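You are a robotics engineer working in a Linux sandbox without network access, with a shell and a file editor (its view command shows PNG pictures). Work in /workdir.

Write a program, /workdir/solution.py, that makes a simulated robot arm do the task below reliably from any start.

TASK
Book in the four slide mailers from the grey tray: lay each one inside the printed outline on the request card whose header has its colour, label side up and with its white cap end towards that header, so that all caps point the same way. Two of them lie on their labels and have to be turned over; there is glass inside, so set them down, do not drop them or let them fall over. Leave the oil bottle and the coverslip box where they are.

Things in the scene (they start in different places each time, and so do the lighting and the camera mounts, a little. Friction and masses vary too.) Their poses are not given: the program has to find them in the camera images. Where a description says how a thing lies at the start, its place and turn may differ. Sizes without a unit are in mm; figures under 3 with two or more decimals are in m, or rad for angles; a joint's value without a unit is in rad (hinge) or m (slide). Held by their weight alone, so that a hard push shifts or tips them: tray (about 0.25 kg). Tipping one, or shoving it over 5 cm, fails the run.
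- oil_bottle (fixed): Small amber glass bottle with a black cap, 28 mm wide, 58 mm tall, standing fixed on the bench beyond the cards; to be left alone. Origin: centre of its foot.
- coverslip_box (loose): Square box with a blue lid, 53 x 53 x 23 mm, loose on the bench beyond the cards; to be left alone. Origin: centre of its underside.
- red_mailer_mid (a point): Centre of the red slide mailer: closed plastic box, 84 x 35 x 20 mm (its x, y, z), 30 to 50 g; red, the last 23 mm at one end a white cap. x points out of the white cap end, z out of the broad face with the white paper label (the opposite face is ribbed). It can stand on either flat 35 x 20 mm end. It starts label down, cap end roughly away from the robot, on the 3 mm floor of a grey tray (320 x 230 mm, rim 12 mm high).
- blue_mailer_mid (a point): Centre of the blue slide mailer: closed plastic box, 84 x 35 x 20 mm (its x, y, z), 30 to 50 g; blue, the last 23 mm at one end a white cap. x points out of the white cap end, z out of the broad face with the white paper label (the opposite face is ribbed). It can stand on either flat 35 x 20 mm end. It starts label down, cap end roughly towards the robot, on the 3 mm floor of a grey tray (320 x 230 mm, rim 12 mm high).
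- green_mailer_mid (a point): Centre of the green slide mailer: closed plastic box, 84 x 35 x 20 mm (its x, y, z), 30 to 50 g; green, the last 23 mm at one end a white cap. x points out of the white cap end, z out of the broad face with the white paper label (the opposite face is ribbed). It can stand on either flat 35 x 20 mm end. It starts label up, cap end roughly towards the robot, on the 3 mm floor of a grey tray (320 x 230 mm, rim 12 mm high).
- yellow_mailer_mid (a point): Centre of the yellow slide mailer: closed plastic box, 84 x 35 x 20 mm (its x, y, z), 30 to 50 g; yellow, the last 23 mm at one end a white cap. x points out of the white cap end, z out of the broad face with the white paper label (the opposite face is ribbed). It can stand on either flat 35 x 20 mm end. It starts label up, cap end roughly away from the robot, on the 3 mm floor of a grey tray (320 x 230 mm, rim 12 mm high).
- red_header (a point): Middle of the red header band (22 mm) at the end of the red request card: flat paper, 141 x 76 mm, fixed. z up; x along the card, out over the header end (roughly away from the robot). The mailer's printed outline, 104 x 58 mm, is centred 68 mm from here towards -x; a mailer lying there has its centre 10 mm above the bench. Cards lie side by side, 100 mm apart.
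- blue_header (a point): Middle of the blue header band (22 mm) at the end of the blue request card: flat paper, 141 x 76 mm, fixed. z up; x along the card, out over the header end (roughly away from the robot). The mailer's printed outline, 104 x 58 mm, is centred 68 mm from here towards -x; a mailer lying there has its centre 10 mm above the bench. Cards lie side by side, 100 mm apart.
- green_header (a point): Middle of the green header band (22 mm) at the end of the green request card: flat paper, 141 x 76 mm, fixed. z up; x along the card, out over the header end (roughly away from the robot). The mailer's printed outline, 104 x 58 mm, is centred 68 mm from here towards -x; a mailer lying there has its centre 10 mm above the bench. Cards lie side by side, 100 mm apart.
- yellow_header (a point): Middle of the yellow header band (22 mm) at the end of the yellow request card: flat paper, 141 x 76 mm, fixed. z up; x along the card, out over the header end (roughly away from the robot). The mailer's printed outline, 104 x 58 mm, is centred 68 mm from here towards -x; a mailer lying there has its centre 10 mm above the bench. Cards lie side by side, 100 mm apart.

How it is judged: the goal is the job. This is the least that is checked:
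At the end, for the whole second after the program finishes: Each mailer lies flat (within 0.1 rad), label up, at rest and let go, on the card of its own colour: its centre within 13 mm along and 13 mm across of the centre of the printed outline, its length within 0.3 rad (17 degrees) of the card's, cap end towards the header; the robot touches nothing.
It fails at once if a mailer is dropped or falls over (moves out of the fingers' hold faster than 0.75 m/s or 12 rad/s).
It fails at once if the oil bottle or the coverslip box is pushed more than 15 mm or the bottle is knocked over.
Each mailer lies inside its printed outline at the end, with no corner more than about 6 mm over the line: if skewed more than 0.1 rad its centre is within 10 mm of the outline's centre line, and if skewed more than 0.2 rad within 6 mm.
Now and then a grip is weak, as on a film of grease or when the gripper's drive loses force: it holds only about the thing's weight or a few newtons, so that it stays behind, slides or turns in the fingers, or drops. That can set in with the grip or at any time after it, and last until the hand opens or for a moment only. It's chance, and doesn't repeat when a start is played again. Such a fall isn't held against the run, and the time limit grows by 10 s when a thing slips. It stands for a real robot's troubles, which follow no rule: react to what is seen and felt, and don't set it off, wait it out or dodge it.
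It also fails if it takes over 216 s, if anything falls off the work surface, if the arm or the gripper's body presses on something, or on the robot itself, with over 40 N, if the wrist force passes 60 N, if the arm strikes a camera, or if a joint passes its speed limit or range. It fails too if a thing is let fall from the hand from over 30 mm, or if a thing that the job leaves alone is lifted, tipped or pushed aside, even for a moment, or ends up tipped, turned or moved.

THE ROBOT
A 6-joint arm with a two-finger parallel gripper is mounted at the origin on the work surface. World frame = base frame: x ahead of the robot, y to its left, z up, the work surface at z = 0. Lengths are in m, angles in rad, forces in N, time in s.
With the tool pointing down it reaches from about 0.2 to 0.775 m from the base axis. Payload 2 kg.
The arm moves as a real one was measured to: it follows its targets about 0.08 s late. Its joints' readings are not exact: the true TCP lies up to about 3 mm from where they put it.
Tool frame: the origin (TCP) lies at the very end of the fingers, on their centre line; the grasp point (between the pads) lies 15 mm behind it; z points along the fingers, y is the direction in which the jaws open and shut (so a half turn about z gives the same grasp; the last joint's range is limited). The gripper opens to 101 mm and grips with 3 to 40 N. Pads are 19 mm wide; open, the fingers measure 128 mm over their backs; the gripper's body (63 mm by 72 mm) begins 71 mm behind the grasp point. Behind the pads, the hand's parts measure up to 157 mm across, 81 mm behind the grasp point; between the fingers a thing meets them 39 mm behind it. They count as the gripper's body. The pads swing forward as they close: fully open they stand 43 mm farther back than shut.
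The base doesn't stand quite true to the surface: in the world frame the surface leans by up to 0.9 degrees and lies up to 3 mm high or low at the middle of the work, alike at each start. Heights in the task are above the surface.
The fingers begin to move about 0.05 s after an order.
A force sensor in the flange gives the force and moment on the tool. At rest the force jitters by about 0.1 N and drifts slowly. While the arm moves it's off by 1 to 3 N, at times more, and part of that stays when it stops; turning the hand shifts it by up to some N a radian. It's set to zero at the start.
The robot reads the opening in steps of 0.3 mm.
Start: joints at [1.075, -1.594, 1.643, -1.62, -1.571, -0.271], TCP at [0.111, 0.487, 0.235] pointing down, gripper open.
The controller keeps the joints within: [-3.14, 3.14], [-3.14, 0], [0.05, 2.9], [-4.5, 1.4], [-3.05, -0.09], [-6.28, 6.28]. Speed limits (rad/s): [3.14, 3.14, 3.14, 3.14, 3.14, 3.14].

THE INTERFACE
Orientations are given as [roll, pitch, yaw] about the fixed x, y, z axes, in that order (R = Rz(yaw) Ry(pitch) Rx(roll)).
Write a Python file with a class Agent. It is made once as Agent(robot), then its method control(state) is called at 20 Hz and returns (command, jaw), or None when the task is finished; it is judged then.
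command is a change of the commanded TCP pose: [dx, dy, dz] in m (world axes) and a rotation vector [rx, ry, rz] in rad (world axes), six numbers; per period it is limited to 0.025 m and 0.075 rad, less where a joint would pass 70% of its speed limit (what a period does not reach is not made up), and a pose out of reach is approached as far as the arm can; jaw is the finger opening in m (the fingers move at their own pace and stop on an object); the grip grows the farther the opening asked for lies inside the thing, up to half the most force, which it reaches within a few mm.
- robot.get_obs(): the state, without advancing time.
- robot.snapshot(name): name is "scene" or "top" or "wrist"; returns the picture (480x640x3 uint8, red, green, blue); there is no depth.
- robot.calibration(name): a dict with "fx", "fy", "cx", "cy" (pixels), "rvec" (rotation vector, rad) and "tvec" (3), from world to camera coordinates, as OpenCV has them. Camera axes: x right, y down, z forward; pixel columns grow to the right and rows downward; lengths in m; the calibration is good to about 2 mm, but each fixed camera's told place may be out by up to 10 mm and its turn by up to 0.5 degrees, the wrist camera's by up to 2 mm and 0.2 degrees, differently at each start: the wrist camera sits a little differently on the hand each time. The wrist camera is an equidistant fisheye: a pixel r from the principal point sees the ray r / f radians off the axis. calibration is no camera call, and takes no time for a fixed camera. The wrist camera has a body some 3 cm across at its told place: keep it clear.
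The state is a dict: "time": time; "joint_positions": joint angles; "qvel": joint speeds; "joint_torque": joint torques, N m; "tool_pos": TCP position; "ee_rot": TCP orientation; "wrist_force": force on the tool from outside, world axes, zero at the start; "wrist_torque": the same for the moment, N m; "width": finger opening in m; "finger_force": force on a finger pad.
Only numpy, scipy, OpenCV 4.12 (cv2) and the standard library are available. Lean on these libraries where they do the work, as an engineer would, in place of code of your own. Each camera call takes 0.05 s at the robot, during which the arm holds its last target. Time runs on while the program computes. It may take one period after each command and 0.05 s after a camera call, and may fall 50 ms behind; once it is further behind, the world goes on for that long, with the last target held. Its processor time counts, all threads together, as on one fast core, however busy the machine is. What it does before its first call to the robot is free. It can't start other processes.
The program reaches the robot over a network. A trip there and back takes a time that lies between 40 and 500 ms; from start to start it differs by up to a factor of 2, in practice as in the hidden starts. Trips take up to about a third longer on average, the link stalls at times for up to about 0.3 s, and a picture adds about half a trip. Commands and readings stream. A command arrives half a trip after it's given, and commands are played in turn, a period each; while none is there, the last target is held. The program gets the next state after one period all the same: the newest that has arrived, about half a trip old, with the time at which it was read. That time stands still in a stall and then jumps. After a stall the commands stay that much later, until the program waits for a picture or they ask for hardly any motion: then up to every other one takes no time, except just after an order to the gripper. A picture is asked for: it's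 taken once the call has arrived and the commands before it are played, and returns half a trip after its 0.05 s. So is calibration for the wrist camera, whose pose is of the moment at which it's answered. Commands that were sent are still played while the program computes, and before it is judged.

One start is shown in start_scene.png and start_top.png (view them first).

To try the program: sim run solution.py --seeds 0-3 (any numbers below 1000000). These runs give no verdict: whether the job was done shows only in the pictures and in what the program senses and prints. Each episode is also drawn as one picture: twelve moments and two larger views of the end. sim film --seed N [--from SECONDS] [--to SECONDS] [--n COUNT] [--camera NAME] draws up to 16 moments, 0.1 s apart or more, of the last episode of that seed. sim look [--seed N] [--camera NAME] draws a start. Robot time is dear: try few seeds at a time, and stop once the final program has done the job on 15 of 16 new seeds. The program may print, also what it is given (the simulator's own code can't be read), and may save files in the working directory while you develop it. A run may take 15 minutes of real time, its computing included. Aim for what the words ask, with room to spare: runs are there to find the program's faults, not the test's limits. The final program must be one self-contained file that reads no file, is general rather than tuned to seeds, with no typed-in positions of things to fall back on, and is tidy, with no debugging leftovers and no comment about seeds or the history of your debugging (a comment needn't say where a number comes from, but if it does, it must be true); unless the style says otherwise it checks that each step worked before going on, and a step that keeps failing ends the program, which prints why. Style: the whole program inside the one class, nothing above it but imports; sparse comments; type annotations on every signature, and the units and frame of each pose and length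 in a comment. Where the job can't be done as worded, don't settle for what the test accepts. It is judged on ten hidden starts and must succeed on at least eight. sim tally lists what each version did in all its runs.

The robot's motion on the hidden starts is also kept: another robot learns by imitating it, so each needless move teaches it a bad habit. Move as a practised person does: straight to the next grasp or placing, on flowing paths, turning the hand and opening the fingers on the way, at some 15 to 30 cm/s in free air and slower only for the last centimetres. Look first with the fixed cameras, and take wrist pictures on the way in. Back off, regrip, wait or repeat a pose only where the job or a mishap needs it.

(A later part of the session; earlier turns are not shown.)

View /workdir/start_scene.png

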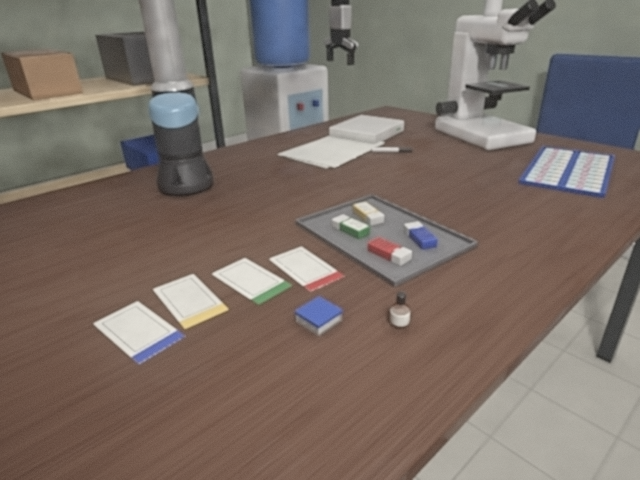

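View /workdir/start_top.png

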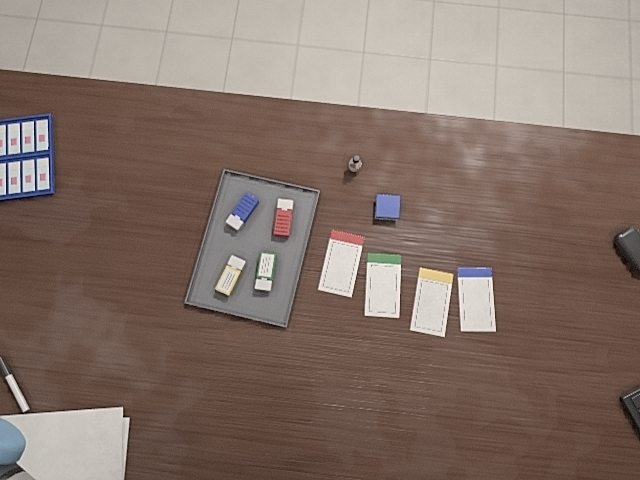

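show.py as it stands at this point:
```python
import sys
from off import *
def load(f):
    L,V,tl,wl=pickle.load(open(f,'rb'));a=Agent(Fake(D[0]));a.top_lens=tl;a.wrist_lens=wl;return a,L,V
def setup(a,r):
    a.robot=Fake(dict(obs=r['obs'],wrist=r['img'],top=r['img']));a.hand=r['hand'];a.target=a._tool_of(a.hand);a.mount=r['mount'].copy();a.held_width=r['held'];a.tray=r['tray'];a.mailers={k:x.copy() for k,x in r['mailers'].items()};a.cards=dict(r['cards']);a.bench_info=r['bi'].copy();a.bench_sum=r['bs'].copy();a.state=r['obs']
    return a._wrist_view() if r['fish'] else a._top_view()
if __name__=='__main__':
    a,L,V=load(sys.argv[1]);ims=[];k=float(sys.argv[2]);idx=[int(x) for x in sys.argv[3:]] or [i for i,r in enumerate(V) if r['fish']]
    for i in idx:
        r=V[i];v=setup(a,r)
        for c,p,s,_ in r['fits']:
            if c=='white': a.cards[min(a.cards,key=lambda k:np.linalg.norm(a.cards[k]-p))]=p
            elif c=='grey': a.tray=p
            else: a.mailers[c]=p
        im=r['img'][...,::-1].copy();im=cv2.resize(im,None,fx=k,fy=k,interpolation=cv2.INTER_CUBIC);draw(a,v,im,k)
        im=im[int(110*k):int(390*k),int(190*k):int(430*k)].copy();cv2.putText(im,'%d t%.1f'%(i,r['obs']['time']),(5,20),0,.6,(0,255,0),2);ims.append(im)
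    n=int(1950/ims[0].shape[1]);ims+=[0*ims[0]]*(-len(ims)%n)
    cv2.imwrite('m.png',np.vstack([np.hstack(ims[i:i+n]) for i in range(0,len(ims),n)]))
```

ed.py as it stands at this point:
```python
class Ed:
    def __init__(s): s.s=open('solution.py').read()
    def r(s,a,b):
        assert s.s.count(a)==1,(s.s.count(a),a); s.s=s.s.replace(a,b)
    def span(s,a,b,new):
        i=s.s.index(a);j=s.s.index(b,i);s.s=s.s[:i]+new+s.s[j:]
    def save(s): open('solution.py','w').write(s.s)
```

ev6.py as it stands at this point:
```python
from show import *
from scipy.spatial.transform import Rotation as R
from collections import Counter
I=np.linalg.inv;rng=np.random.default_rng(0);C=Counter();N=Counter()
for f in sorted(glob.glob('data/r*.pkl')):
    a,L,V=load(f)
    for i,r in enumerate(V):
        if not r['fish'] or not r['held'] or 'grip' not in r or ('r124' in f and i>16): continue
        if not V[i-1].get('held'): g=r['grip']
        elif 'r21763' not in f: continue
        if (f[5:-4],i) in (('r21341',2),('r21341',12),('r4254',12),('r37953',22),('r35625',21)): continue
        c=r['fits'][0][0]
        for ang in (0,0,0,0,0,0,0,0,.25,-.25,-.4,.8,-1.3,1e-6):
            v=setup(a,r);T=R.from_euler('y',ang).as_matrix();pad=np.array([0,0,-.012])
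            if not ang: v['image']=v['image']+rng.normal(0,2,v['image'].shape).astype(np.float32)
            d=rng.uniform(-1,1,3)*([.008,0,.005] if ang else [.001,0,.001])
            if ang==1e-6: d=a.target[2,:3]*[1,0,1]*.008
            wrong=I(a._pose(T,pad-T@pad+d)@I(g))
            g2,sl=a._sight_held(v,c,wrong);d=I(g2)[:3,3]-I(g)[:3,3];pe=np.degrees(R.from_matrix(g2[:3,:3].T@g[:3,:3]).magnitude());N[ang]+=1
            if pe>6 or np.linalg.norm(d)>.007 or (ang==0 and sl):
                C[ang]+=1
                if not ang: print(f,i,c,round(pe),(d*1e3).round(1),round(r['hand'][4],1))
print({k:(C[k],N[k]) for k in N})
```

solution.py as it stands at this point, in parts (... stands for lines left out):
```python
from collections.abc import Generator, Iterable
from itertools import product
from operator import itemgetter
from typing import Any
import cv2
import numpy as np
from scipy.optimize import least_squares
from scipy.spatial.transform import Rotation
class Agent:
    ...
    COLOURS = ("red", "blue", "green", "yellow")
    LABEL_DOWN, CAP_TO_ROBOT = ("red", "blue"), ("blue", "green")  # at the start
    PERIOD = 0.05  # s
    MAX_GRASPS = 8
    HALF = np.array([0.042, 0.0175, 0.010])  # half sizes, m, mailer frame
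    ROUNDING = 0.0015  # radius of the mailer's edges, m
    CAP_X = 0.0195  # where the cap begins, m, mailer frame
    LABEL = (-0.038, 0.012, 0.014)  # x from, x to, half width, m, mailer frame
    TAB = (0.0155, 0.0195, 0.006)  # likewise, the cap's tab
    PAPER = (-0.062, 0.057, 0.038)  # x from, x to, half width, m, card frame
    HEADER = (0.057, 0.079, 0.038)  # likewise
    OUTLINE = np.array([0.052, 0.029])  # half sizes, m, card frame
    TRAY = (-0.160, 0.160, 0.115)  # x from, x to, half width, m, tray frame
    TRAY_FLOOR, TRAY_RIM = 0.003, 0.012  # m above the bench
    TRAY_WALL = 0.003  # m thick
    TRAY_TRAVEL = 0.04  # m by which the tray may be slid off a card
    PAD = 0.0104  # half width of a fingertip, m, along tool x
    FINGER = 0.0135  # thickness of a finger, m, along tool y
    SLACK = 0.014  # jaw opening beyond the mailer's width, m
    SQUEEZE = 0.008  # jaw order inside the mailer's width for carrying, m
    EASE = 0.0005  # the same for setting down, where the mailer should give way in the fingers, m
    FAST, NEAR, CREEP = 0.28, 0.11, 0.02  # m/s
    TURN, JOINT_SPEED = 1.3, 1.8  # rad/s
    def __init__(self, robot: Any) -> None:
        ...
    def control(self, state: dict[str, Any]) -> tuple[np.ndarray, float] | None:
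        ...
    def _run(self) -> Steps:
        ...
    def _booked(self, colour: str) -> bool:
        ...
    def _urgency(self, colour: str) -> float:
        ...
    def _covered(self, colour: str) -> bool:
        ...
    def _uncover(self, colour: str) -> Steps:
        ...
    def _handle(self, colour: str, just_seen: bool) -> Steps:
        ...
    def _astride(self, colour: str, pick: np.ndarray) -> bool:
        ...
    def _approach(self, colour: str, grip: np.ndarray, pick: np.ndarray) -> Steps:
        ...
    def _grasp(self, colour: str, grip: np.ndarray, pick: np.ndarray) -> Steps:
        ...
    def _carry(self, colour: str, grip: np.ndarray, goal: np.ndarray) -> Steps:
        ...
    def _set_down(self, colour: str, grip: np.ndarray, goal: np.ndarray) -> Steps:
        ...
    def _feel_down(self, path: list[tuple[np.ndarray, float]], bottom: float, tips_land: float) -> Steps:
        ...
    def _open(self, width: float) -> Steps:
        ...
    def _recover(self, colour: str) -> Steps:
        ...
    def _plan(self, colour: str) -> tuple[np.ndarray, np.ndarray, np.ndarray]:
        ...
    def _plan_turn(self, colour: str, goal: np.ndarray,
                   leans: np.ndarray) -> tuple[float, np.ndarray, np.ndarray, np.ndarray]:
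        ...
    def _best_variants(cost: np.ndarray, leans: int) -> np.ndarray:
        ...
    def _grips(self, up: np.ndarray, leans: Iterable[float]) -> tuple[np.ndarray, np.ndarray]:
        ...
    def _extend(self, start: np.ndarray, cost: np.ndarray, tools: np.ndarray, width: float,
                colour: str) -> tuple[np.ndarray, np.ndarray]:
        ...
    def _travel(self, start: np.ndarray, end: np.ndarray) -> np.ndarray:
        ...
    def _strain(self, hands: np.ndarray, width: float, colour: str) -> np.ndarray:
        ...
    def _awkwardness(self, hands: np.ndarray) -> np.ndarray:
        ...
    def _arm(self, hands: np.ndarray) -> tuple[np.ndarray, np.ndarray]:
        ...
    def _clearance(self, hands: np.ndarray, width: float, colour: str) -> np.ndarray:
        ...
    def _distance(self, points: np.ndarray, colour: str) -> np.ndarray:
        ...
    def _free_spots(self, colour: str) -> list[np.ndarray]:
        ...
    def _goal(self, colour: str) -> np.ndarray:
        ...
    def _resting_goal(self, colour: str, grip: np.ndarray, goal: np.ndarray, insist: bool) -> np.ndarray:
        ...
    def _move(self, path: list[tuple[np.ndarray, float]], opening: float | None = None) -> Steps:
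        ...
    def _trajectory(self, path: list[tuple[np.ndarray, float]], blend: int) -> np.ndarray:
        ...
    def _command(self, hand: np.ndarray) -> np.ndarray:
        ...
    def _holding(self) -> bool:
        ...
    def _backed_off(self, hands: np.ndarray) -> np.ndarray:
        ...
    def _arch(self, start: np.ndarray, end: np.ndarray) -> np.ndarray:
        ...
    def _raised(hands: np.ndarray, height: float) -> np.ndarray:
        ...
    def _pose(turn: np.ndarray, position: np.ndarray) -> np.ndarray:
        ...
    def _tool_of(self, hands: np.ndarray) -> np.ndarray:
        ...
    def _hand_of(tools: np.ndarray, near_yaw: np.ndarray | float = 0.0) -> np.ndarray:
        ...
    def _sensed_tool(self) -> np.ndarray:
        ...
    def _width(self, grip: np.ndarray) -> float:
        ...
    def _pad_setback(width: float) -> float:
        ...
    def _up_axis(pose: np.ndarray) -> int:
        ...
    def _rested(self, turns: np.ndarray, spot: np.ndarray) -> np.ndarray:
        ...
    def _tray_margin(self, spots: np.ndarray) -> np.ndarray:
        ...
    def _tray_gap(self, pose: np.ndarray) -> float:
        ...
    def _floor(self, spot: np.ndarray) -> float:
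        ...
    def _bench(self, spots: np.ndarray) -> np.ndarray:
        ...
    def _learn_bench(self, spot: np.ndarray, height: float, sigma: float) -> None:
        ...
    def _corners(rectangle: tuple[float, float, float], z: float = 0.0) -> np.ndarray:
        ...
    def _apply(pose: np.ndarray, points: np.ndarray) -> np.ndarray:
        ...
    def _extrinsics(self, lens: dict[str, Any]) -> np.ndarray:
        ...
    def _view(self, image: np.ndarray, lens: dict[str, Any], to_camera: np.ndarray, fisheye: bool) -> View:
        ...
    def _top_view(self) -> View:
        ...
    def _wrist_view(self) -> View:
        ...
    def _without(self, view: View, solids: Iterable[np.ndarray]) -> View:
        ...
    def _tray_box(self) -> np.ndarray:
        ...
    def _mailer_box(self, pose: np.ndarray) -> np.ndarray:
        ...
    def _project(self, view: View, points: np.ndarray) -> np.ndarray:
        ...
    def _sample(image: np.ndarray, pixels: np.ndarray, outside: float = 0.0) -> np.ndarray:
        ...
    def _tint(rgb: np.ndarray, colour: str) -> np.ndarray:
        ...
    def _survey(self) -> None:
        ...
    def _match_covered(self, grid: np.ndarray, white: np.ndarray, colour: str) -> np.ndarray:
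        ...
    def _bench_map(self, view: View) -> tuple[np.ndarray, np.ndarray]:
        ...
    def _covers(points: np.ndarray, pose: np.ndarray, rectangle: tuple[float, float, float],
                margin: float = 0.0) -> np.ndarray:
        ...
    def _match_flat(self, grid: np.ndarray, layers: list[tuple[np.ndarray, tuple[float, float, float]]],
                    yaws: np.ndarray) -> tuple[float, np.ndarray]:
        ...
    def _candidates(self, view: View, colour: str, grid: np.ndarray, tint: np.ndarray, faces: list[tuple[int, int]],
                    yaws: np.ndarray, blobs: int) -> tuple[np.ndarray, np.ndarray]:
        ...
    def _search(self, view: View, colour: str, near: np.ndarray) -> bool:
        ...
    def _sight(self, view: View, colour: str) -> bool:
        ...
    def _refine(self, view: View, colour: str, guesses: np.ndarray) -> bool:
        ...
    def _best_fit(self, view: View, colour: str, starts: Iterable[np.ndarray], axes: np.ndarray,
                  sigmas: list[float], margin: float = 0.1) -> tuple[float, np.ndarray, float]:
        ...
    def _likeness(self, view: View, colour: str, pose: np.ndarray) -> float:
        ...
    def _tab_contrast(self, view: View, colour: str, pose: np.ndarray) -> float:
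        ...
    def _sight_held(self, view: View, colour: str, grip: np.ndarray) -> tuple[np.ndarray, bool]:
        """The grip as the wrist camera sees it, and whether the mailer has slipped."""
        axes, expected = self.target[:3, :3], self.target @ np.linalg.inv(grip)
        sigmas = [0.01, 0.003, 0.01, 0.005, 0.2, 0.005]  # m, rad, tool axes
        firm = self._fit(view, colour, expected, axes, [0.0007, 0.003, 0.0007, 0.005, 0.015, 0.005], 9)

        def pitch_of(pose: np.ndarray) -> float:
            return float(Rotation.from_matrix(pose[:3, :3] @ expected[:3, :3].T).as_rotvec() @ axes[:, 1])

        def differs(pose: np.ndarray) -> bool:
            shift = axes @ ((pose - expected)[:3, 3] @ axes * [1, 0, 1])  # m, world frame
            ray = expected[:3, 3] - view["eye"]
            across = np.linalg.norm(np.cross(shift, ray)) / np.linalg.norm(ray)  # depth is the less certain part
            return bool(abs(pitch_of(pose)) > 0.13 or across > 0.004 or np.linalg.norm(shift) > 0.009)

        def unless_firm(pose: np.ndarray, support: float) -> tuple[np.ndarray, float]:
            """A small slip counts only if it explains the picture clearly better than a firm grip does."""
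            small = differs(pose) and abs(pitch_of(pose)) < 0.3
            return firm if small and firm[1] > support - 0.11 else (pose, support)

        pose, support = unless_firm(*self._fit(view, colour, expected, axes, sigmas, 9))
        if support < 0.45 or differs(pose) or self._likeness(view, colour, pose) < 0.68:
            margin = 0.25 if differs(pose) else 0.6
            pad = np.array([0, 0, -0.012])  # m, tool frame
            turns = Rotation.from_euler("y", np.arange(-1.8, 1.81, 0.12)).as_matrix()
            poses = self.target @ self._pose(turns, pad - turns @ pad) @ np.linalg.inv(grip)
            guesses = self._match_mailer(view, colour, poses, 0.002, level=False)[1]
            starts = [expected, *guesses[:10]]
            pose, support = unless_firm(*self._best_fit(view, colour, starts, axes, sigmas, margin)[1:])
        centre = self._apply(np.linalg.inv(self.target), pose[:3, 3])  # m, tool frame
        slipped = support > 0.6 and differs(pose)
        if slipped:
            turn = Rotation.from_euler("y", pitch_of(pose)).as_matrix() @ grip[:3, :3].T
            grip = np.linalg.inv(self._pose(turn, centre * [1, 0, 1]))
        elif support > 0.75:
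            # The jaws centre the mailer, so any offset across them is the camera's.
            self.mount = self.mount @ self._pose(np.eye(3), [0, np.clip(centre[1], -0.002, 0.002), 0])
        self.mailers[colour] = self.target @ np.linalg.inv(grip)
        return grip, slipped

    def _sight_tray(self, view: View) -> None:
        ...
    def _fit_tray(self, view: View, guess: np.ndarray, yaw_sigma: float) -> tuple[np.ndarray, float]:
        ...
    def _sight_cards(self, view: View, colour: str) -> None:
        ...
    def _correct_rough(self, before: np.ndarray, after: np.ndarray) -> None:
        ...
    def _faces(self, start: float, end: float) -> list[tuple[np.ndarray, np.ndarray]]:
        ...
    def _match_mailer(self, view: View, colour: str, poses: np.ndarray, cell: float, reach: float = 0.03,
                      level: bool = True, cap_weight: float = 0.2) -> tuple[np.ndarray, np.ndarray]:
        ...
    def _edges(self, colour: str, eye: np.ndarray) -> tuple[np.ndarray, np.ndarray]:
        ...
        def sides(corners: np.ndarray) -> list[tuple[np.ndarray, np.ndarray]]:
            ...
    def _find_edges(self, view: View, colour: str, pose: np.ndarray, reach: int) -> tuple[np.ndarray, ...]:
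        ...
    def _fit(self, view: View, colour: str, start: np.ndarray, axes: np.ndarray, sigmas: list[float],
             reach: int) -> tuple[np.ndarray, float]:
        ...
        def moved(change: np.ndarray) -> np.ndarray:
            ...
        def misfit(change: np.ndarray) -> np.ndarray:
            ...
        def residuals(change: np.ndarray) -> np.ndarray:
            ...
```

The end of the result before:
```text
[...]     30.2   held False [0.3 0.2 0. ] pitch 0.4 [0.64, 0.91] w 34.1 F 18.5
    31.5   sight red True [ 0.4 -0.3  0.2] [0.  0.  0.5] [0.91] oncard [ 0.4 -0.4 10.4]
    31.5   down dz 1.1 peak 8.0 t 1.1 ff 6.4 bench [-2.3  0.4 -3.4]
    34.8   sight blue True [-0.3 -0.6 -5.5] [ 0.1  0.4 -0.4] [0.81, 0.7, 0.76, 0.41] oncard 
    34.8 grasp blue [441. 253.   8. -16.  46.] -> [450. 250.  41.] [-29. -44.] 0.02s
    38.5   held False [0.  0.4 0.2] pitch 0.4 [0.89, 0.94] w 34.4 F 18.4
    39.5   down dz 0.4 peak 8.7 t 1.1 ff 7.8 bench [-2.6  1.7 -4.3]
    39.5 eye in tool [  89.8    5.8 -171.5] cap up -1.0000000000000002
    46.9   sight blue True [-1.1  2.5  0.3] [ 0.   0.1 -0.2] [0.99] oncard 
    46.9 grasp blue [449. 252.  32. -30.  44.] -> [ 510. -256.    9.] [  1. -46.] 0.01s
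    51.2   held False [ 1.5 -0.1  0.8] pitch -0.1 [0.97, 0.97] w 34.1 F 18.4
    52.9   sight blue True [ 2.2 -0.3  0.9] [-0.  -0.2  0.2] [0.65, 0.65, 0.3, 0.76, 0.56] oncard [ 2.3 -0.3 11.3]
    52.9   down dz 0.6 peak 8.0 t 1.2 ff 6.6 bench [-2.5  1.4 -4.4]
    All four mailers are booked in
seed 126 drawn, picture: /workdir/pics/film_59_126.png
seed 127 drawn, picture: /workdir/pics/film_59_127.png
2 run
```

```bash
cd /workdir && cat > ev9.py <<'EOF'
from show import *
from scipy.spatial.transform import Rotation as R
np.set_printoptions(precision=2,suppress=True,linewidth=200)
I=np.linalg.inv;ims=[]
for f,t in (('r8944',23.2),('r8944',28.1),('r16072',28.2),('r8195',10.0),('r8195',62.0)):
    a,L,V=load(f'data/{f}.pkl');r=min([r for r in V if r['fish']],key=lambda r:abs(r['obs']['time']-t));c=r['fits'][0][0];v=setup(a,r);e=r['fits'][0][3];col=[]
    for x in r['fits'][:2] if r['held'] else [r['fits'][0]]*2:
        q=x[1];print(f,t,round(x[2],2),(I(a.target)@q-I(a.target)@e)[:3,3]*1e3,R.from_matrix(q[:3,:3]@e[:3,:3].T).magnitude(),'like',a._likeness(v,c,q),a._likeness(v,c,e),a._tab_contrast(v,c,q))
        k=3;im=cv2.resize(r['img'][...,::-1],None,fx=k,fy=k,interpolation=cv2.INTER_CUBIC);im=(255*(im/255.)**.7).astype(np.uint8)
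        pts,n,found,clear,kinds,_=a._find_edges(v,c,q,3)
        for P,F,cl in zip(a._project(v,a._apply(q,pts)),found,clear):
            cv2.circle(im,tuple(((P+.5)*k).astype(int)),1,(0,255,255),-1);cv2.circle(im,tuple(((F+.5)*k).astype(int)),1,(0,255,0) if cl else (0,0,255),-1)
        col.append(im[190*k:350*k,255*k:375*k])
    ims.append(np.vstack(col))
cv2.imwrite('m.png',np.hstack(ims))
for f in ('r8195','r16072'):
    a,L,V=load(f'data/{f}.pkl');a.robot=Fake(dict(top=V[0]['img']));a._survey()
    for r in V:
        if 'look' in r:
            c=r['look'][0];v=setup(a,r);p=a.mailers[c].copy();t=time.time();ok=a._search(v,c,p[:2,3]);print(f,r['look'],ok,(a.mailers[c]-p)[:3,3]*1e3,np.diag(I(p)@a.mailers[c])[:3],round(time.time()-t,2))
EOF
python ev9.py
```

View /workdir/m.png

```text
r8944 23.2 0.65 [0.88 0.22 0.28] 0.004927057211515718 like 0.9570580720901489 0.962923526763916 0.5
r8944 23.2 0.9 [-0.53  0.36  1.09] 0.1683482217848683 like 0.9660272002220154 0.962923526763916 0.5
r8944 28.1 0.69 [-0.51 -0.76 -1.83] 0.012263069264254927 like 0.9000790119171143 0.8888621926307678 0.15
r8944 28.1 0.69 [-0.51 -0.76 -1.83] 0.012263069264254927 like 0.9000790119171143 0.8888621926307678 0.15
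r16072 28.2 0.64 [0.53 0.25 0.4 ] 0.0028950472020439987 like 0.8264970779418945 0.7884801626205444 0.5
r16072 28.2 0.89 [0.57 0.03 2.55] 0.1536726264410062 like 0.8520723581314087 0.7884801626205444 0.5
r8195 10.0 0.8 [-1.13  0.35  0.72] 0.007475275664088535 like 0.8627713322639465 0.8266184329986572 0.5
r8195 10.0 0.8 [-1.13  0.35  0.72] 0.007475275664088535 like 0.8627713322639465 0.8266184329986572 0.5
r8195 62.0 0.62 [2.15 0.23 0.81] 0.004973439513916259 like 0.815814733505249 0.6768606305122375 0.5
r8195 62.0 0.62 [2.15 0.23 0.81] 0.004973439513916259 like 0.815814733505249 0.6768606305122375 0.5
r8195 ('blue', -0.05, 0) True [ 0.09  0.98 -2.96] [1. 1. 1.] 0.8
r8195 ('blue', -0.05, 0.11) True [ 0.6   1.06 -3.28] [1. 1. 1.] 0.9
r8195 ('red', -0.05, 0) True [-1.17  1.67 -1.69] [1. 1. 1.] 0.44
r8195 ('red', -0.16, 0) False [0. 0. 0.] [1. 1. 1.] 0.01
r8195 ('red', -0.05, 0.11) False [0. 0. 0.] [1. 1. 1.] 0.65
r8195 ('red', -0.05, -0.11) True [-1.2   0.   -1.39] [1. 1. 1.] 0.61
r16072 ('blue', -0.05, 0) True [-2.5   1.56 -1.77] [1. 1. 1.] 0.42
r16072 ('blue', -0.16, 0) True [-0.94  0.41 -1.02] [1. 1. 1.] 0.44
r16072 ('blue', -0.05, 0.11) True [-0.74  0.65 -1.91] [1. 1. 1.] 0.68
r16072 ('blue', -0.05, -0.11) True [-1.27 -0.24 -0.55] [1. 1. 1.] 0.63
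```

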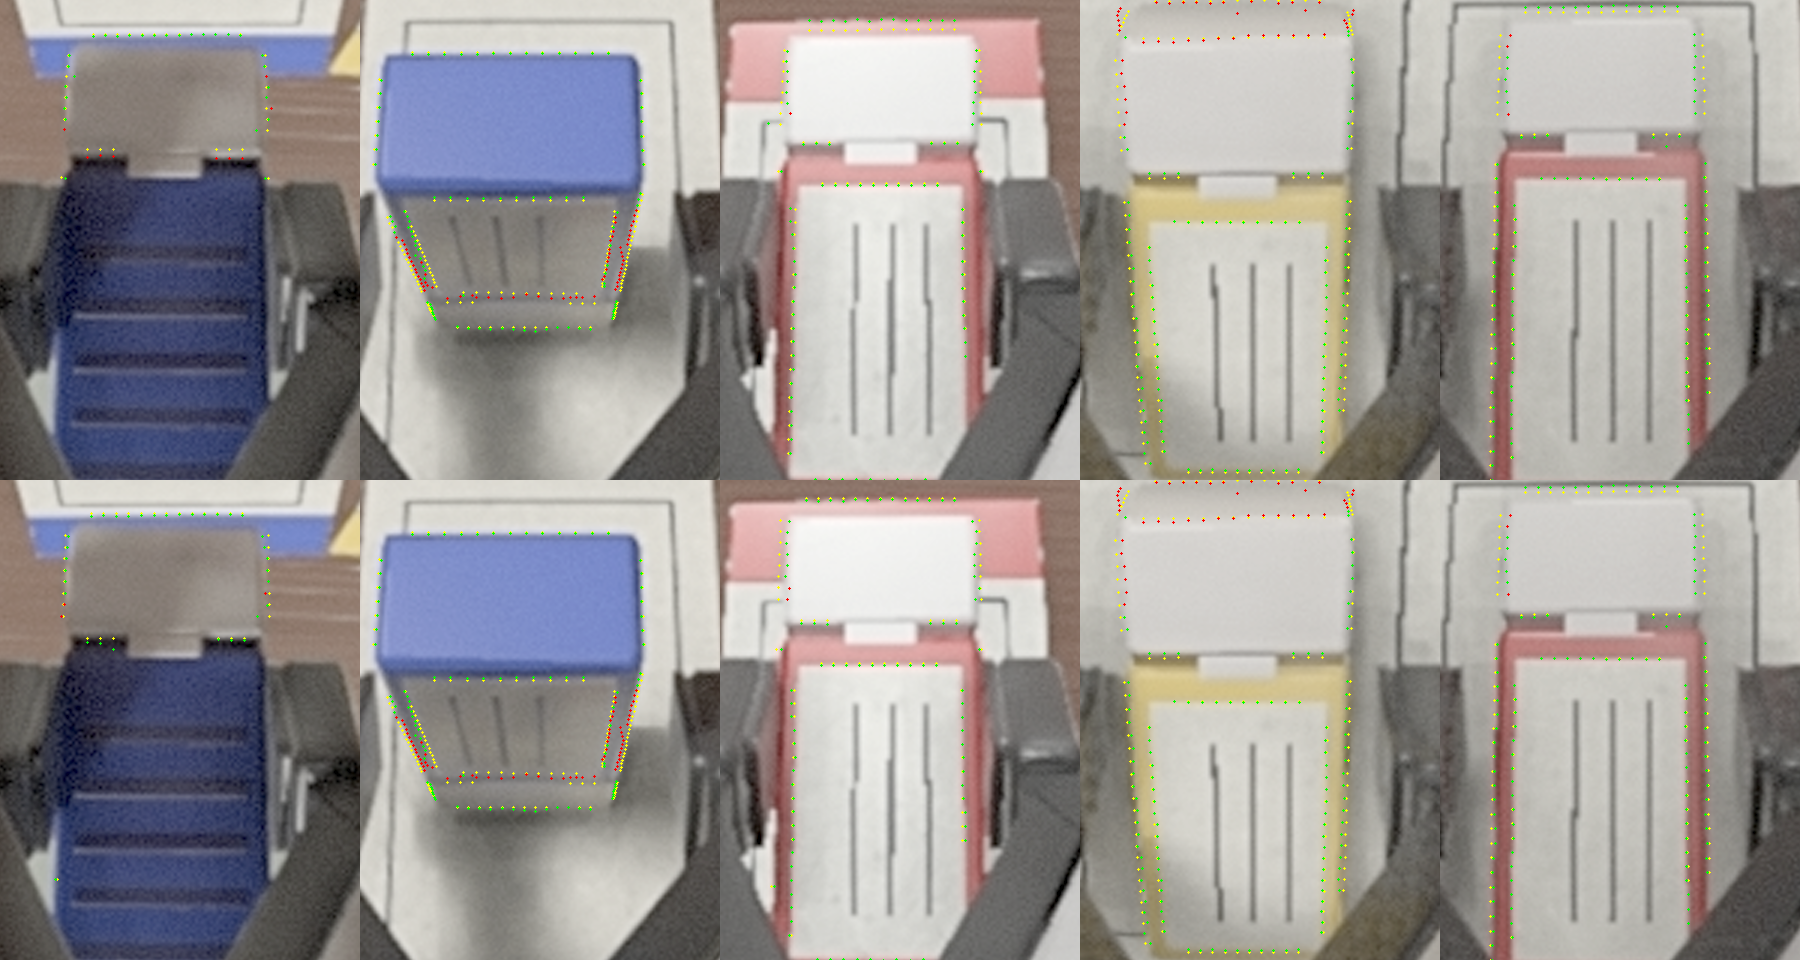

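```bash
cd /workdir && cp solution.py sol_v52.py && cat > e_t5.py <<'EOF'
from ed import Ed
e=Ed()
r=e.r
r("abs(pitch_of(pose)) > 0.13 or","abs(pitch_of(pose)) > 0.2 or")
r("""            sigmas = [0.002, 0.002, 0.002, 0.008, 0.008, 0.03]  # m, rad, world axes
            pose, support = self._fit(view, colour, before, np.eye(3), sigmas, 8)
            if support > 0.65 and self._tab_contrast(view, colour, pose) > 0.1:
                self.mailers[colour] = pose
                return True
""","""            sigmas = [0.002, 0.002, 0.002, 0.008, 0.008, 0.03]  # m, rad, world axes
            pose, support = self._fit(view, colour, before, np.eye(3), sigmas, 8)
            if self._convincing(view, colour, pose, support, 0.65) and self._tab_contrast(view, colour, pose) > 0.1:
                self.mailers[colour] = pose
                return True
            if self._up_axis(before) == 0:
                return True  # seen end on it shows few edges; the fingers will feel whether it still stands
""")
r("""        if support < 0.55:
            return False
        self.mailers[colour] = pose
""","""        if not self._convincing(view, colour, pose, support, 0.55):
            return False
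        self.mailers[colour] = pose
        self.unconfirmed.discard(colour)
""")
r("""    def _likeness(self""","""    def _convincing(self, view: View, colour: str, pose: np.ndarray, support: float, enough: float) -> bool:
        \"\"\"A good match of the coloured area makes up for some missing edges.\"\"\"
        return support > enough or (support > enough - 0.18 and self._likeness(view, colour, pose) > 0.79)

    def _likeness(self""")
r("""        self.mailers[colour] = poses[0]
        return True
""","""        self.mailers[colour] = poses[0]
        self.unconfirmed.add(colour)
        return True
""")
r("""        self.lookalikes: dict""","""        self.unconfirmed: set[str] = set()  # lost mailers that only the top camera has seen since
        self.lookalikes: dict""")
r("""        return bool(np.all(np.abs(corners[:, :2]) < self.OUTLINE + 0.001) and np.all(np.abs(turn) < 0.08))
""","""        inside = np.all(np.abs(corners[:, :2]) < self.OUTLINE + 0.001) and np.all(np.abs(turn) < 0.08)
        return bool(inside) and colour not in self.unconfirmed
""")
r("""        return -9.0 if self._up_axis(pose) == 0 else distance - pose[2, 2] + hindrance
""","""        return -9.0 if self._may_stand(colour) else distance - pose[2, 2] + hindrance

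    def _may_stand(self, colour: str) -> bool:
        return self._up_axis(self.mailers[colour]) == 0 or colour in self.unconfirmed
""")
r("if self._covered(colour) and self._up_axis(self.mailers[colour]) != 0:","if self._covered(colour) and not self._may_stand(colour):")
r("any_standing = any(self._up_axis(pose) == 0 for pose in self.mailers.values())","any_standing = any(map(self._may_stand, self.COLOURS))")
r("""            bearing = np.arctan2(spot[1], spot[0])
            bearing += 0.9 if bearing > -0.1 else -0.9
            aside = np.array([0.33 * np.cos(bearing), 0.33 * np.sin(bearing), 0.2, yaw, 0.0])  # a hand
""","""            bearing = np.arctan2(spot[1], spot[0]) + 0.9
            aside = np.array([0.42 * np.cos(bearing), 0.42 * np.sin(bearing), 0.2, yaw, 0.0])  # a hand
""")
e.save()
EOF
python e_t5.py; awk 'length>120' solution.py; cat > ev10.py <<'EOF'
from show import *
from scipy.spatial.transform import Rotation as R
np.set_printoptions(precision=2,suppress=True,linewidth=200)
I=np.linalg.inv;rng=np.random.default_rng(0);n=bad=m=fa=0
for f in sorted(glob.glob('data/r*.pkl')):
    a,L,V=load(f);a.robot=Fake(dict(top=V[0]['img']));a._survey();a.rough=[]
    for i,r in enumerate(V):
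        if not r['fish'] or r['held'] or not r['fits'] or r['fits'][0][0] in('white','grey'): continue
        c=r['fits'][0][0];v=setup(a,r)
        if not a._astride(c,a.hand): continue
        b=a.mailers[c].copy()
        for k in range(4):
            v=setup(a,r);v['image']=v['image']+rng.normal(0,2,v['image'].shape).astype(np.float32);a.mailers[c][:3,3]+=rng.uniform(-1,1,3)*.0015
            ok=a._sight(v,c);n+=1;d=a.mailers[c]-b
            if not ok or np.abs(d[:3,:3]).max()>.08 or np.abs(d[:3,3]).max()>.006: bad+=1;print('good prior',f,i,c,ok,d[:3,3]*1e3,np.abs(d[:3,:3]).max().round(2),a._up_axis(b))
        if a._up_axis(b)==2:
            for fl in ((1,-1,-1,1),(-1,-1,1,1)):
                v=setup(a,r);a.mailers[c]=b@np.diag(fl);w=a.mailers[c].copy();ok=a._sight(v,c);m+=1
                if ok and np.abs(a.mailers[c]-b).max()>.5: fa+=1;print('wrong prior kept',f,i,c,fl)
print(bad,n,fa,m)
EOF
python ev10.py; python ev6.py | tail -8;  python ev9.py | tail -10
```

```text
wrong prior kept data/r10299.pkl 3 green (1, -1, -1, 1)
wrong prior kept data/r10299.pkl 6 yellow (1, -1, -1, 1)
wrong prior kept data/r10299.pkl 16 red (-1, -1, 1, 1)
wrong prior kept data/r124.pkl 5 green (1, -1, -1, 1)
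wrong prior kept data/r124.pkl 8 yellow (1, -1, -1, 1)
wrong prior kept data/r124.pkl 13 blue (1, -1, -1, 1)
wrong prior kept data/r16072.pkl 3 yellow (1, -1, -1, 1)
wrong prior kept data/r16072.pkl 6 green (1, -1, -1, 1)
wrong prior kept data/r16072.pkl 13 red (1, -1, -1, 1)
wrong prior kept data/r16072.pkl 22 blue (-1, -1, 1, 1)
wrong prior kept data/r21341.pkl 6 yellow (1, -1, -1, 1)
wrong prior kept data/r21341.pkl 21 green (1, -1, -1, 1)
wrong prior kept data/r21341.pkl 21 green (-1, -1, 1, 1)
wrong prior kept data/r21341.pkl 26 blue (1, -1, -1, 1)
wrong prior kept data/r21341.pkl 31 red (1, -1, -1, 1)
wrong prior kept data/r21341.pkl 31 red (-1, -1, 1, 1)
wrong prior kept data/r21763.pkl 5 yellow (1, -1, -1, 1)
wrong prior kept data/r21763.pkl 8 green (1, -1, -1, 1)
wrong prior kept data/r21763.pkl 15 blue (1, -1, -1, 1)
wrong prior kept data/r21763.pkl 15 blue (-1, -1, 1, 1)
wrong prior kept data/r21763.pkl 20 red (1, -1, -1, 1)
wrong prior kept data/r22530.pkl 3 yellow (1, -1, -1, 1)
wrong prior kept data/r22530.pkl 6 green (1, -1, -1, 1)
wrong prior kept data/r22530.pkl 11 blue (1, -1, -1, 1)
wrong prior kept data/r22530.pkl 16 red (1, -1, -1, 1)
wrong prior kept data/r2429.pkl 3 green (1, -1, -1, 1)
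wrong prior kept data/r2429.pkl 6 yellow (1, -1, -1, 1)
wrong prior kept data/r2429.pkl 11 blue (1, -1, -1, 1)
wrong prior kept data/r2429.pkl 16 red (1, -1, -1, 1)
wrong prior kept data/r26417.pkl 3 yellow (1, -1, -1, 1)
wrong prior kept data/r26417.pkl 6 green (1, -1, -1, 1)
wrong prior kept data/r26417.pkl 11 blue (1, -1, -1, 1)
wrong prior kept data/r26417.pkl 17 red (1, -1, -1, 1)
wrong prior kept data/r26417.pkl 17 red (-1, -1, 1, 1)
wrong prior kept data/r30559.pkl 3 green (1, -1, -1, 1)
wrong prior kept data/r30559.pkl 6 yellow (1, -1, -1, 1)
wrong prior kept data/r30559.pkl 11 red (1, -1, -1, 1)
wrong prior kept data/r30559.pkl 11 red (-1, -1, 1, 1)
wrong prior kept data/r30559.pkl 16 blue (1, -1, -1, 1)
wrong prior kept data/r30559.pkl 16 blue (-1, -1, 1, 1)
wrong prior kept data/r35625.pkl 5 green (1, -1, -1, 1)
wrong prior kept data/r35625.pkl 10 yellow (1, -1, -1, 1)
wrong prior kept data/r35625.pkl 10 yellow (-1, -1, 1, 1)
wrong prior kept data/r35625.pkl 19 blue (1, -1, -1, 1)
wrong prior kept data/r35625.pkl 25 red (1, -1, -1, 1)
wrong prior kept data/r35747.pkl 3 yellow (1, -1, -1, 1)
wrong prior kept data/r35747.pkl 6 green (1, -1, -1, 1)
wrong prior kept data/r35747.pkl 6 green (-1, -1, 1, 1)
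wrong prior kept data/r35747.pkl 11 blue (1, -1, -1, 1)
wrong prior kept data/r35747.pkl 17 red (1, -1, -1, 1)
wrong prior kept data/r3706.pkl 3 green (1, -1, -1, 1)
wrong prior kept data/r3706.pkl 6 yellow (1, -1, -1, 1)
wrong prior kept data/r3706.pkl 11 red (1, -1, -1, 1)
wrong prior kept data/r37953.pkl 5 yellow (1, -1, -1, 1)
wrong prior kept data/r37953.pkl 5 yellow (-1, -1, 1, 1)
wrong prior kept data/r37953.pkl 10 green (1, -1, -1, 1)
wrong prior kept data/r37953.pkl 25 red (-1, -1, 1, 1)
wrong prior kept data/r38710.pkl 3 green (1, -1, -1, 1)
wrong prior kept data/r38710.pkl 6 yellow (1, -1, -1, 1)
wrong prior kept data/r38710.pkl 11 blue (1, -1, -1, 1)
wrong prior kept data/r38710.pkl 11 blue (-1, -1, 1, 1)
wrong prior kept data/r38710.pkl 16 red (1, -1, -1, 1)
wrong prior kept data/r4254.pkl 9 yellow (1, -1, -1, 1)
wrong prior kept data/r4254.pkl 9 yellow (-1, -1, 1, 1)
wrong prior kept data/r4254.pkl 14 yellow (1, -1, -1, 1)
wrong prior kept data/r4254.pkl 19 green (1, -1, -1, 1)
wrong prior kept data/r4254.pkl 24 blue (1, -1, -1, 1)
wrong prior kept data/r43109.pkl 3 green (1, -1, -1, 1)
wrong prior kept data/r43109.pkl 6 yellow (1, -1, -1, 1)
wrong prior kept data/r43109.pkl 11 red (1, -1, -1, 1)
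wrong prior kept data/r45431.pkl 5 yellow (1, -1, -1, 1)
wrong prior kept data/r45431.pkl 8 green (1, -1, -1, 1)
wrong prior kept data/r45431.pkl 13 red (1, -1, -1, 1)
wrong prior kept data/r45431.pkl 18 blue (1, -1, -1, 1)
wrong prior kept data/r49386.pkl 3 green (1, -1, -1, 1)
wrong prior kept data/r49386.pkl 6 yellow (1, -1, -1, 1)
wrong prior kept data/r49386.pkl 11 red (1, -1, -1, 1)
wrong prior kept data/r49386.pkl 17 blue (1, -1, -1, 1)
wrong prior kept data/r59925.pkl 3 green (1, -1, -1, 1)
wrong prior kept data/r59925.pkl 6 yellow (1, -1, -1, 1)
wrong prior kept data/r59925.pkl 11 red (1, -1, -1, 1)
wrong prior kept data/r59925.pkl 16 blue (-1, -1, 1, 1)
wrong prior kept data/r8195.pkl 6 green (1, -1, -1, 1)
wrong prior kept data/r8195.pkl 13 blue (1, -1, -1, 1)
wrong prior kept data/r8195.pkl 13 blue (-1, -1, 1, 1)
wrong prior kept data/r8195.pkl 22 red (1, -1, -1, 1)
wrong prior kept data/r8195.pkl 22 red (-1, -1, 1, 1)
wrong prior kept data/r8944.pkl 3 yellow (1, -1, -1, 1)
wrong prior kept data/r8944.pkl 12 blue (1, -1, -1, 1)
wrong prior kept data/r8944.pkl 12 blue (-1, -1, 1, 1)
0 504 90 170
data/r37953.pkl 14 blue 0 [0.4 0.  6.6] -0.8
data/r37953.pkl 14 blue 0 [0.5 0.  6.5] -0.8
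data/r37953.pkl 14 blue 0 [0.6 0.  6.4] -0.8
data/r37953.pkl 14 blue 0 [0.7 0.  6.3] -0.8
{0: (4, 1040), 0.25: (40, 130), -0.25: (39, 130), -0.4: (25, 130), 0.8: (23, 130), -1.3: (21, 130), 1e-06: (72, 130)}
r8195 ('blue', -0.05, 0) True [ 0.09  0.98 -2.96] [1. 1. 1.] 0.68
r8195 ('blue', -0.05, 0.11) True [ 0.6   1.06 -3.28] [1. 1. 1.] 0.85
r8195 ('red', -0.05, 0) True [-1.17  1.67 -1.69] [1. 1. 1.] 0.46
r8195 ('red', -0.16, 0) False [0. 0. 0.] [1. 1. 1.] 0.01
r8195 ('red', -0.05, 0.11) True [ -6.12   9.42 -21.79] [ 0. -0. -1.] 0.74
r8195 ('red', -0.05, -0.11) True [-1.2   0.   -1.39] [1. 1. 1.] 0.66
r16072 ('blue', -0.05, 0) True [-2.5   1.56 -1.77] [1. 1. 1.] 0.53
r16072 ('blue', -0.16, 0) True [-0.94  0.41 -1.02] [1. 1. 1.] 0.55
r16072 ('blue', -0.05, 0.11) True [-0.74  0.65 -1.91] [1. 1. 1.] 0.71
r16072 ('blue', -0.05, -0.11) True [-1.27 -0.24 -0.55] [1. 1. 1.] 0.66
```

```bash
cd /workdir && cat > e_t6.py <<'EOF'
from ed import Ed
e=Ed()
r=e.r
r("        if not self._convincing(view, colour, pose, support, 0.55):\n","        if support < 0.55:\n")
e.span("    def _convincing(","    def _likeness(","")
r("""            if self._convincing(view, colour, pose, support, 0.65) and self._tab_contrast(view, colour, pose) > 0.1:
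""","""            matches = support > 0.65 or (support > 0.47 and self._likeness(view, colour, pose) > 0.79)
            if matches and self._tab_contrast(view, colour, pose) > 0.1:
""")
r("def differs(pose: np.ndarray) -> bool:","def differs(pose: np.ndarray, pitch: float = 0.13) -> bool:")
r("abs(pitch_of(pose)) > 0.2 or","abs(pitch_of(pose)) > pitch or")
r("        slipped = support > 0.6 and differs(pose)\n","        slipped = support > 0.6 and differs(pose, 0.2)  # a smaller turn rights itself on the bench\n")
e.save()
EOF
python e_t6.py; python ev6.py | tail -8; python ev10.py > o.txt; tail -1 o.txt; grep -c "(-1, -1" o.txt; grep good o.txt; mkdir -p old; cp sol_v52.py old/solution.py; cp off.py show.py ev10.py old/; python old/ev10.py > o2.txt;  tail -1 o2.txt; grep -c "(-1, -1" o2.txt
```

```text
data/r37953.pkl 14 blue 0 [0.4 0.  6.6] -0.8
data/r37953.pkl 14 blue 0 [0.5 0.  6.5] -0.8
data/r37953.pkl 14 blue 0 [0.6 0.  6.4] -0.8
data/r37953.pkl 14 blue 0 [0.7 0.  6.3] -0.8
{0: (4, 1040), 0.25: (39, 130), -0.25: (36, 130), -0.4: (23, 130), 0.8: (23, 130), -1.3: (21, 130), 1e-06: (71, 130)}
0 504 89 170
17
3 504 85 170
17
```

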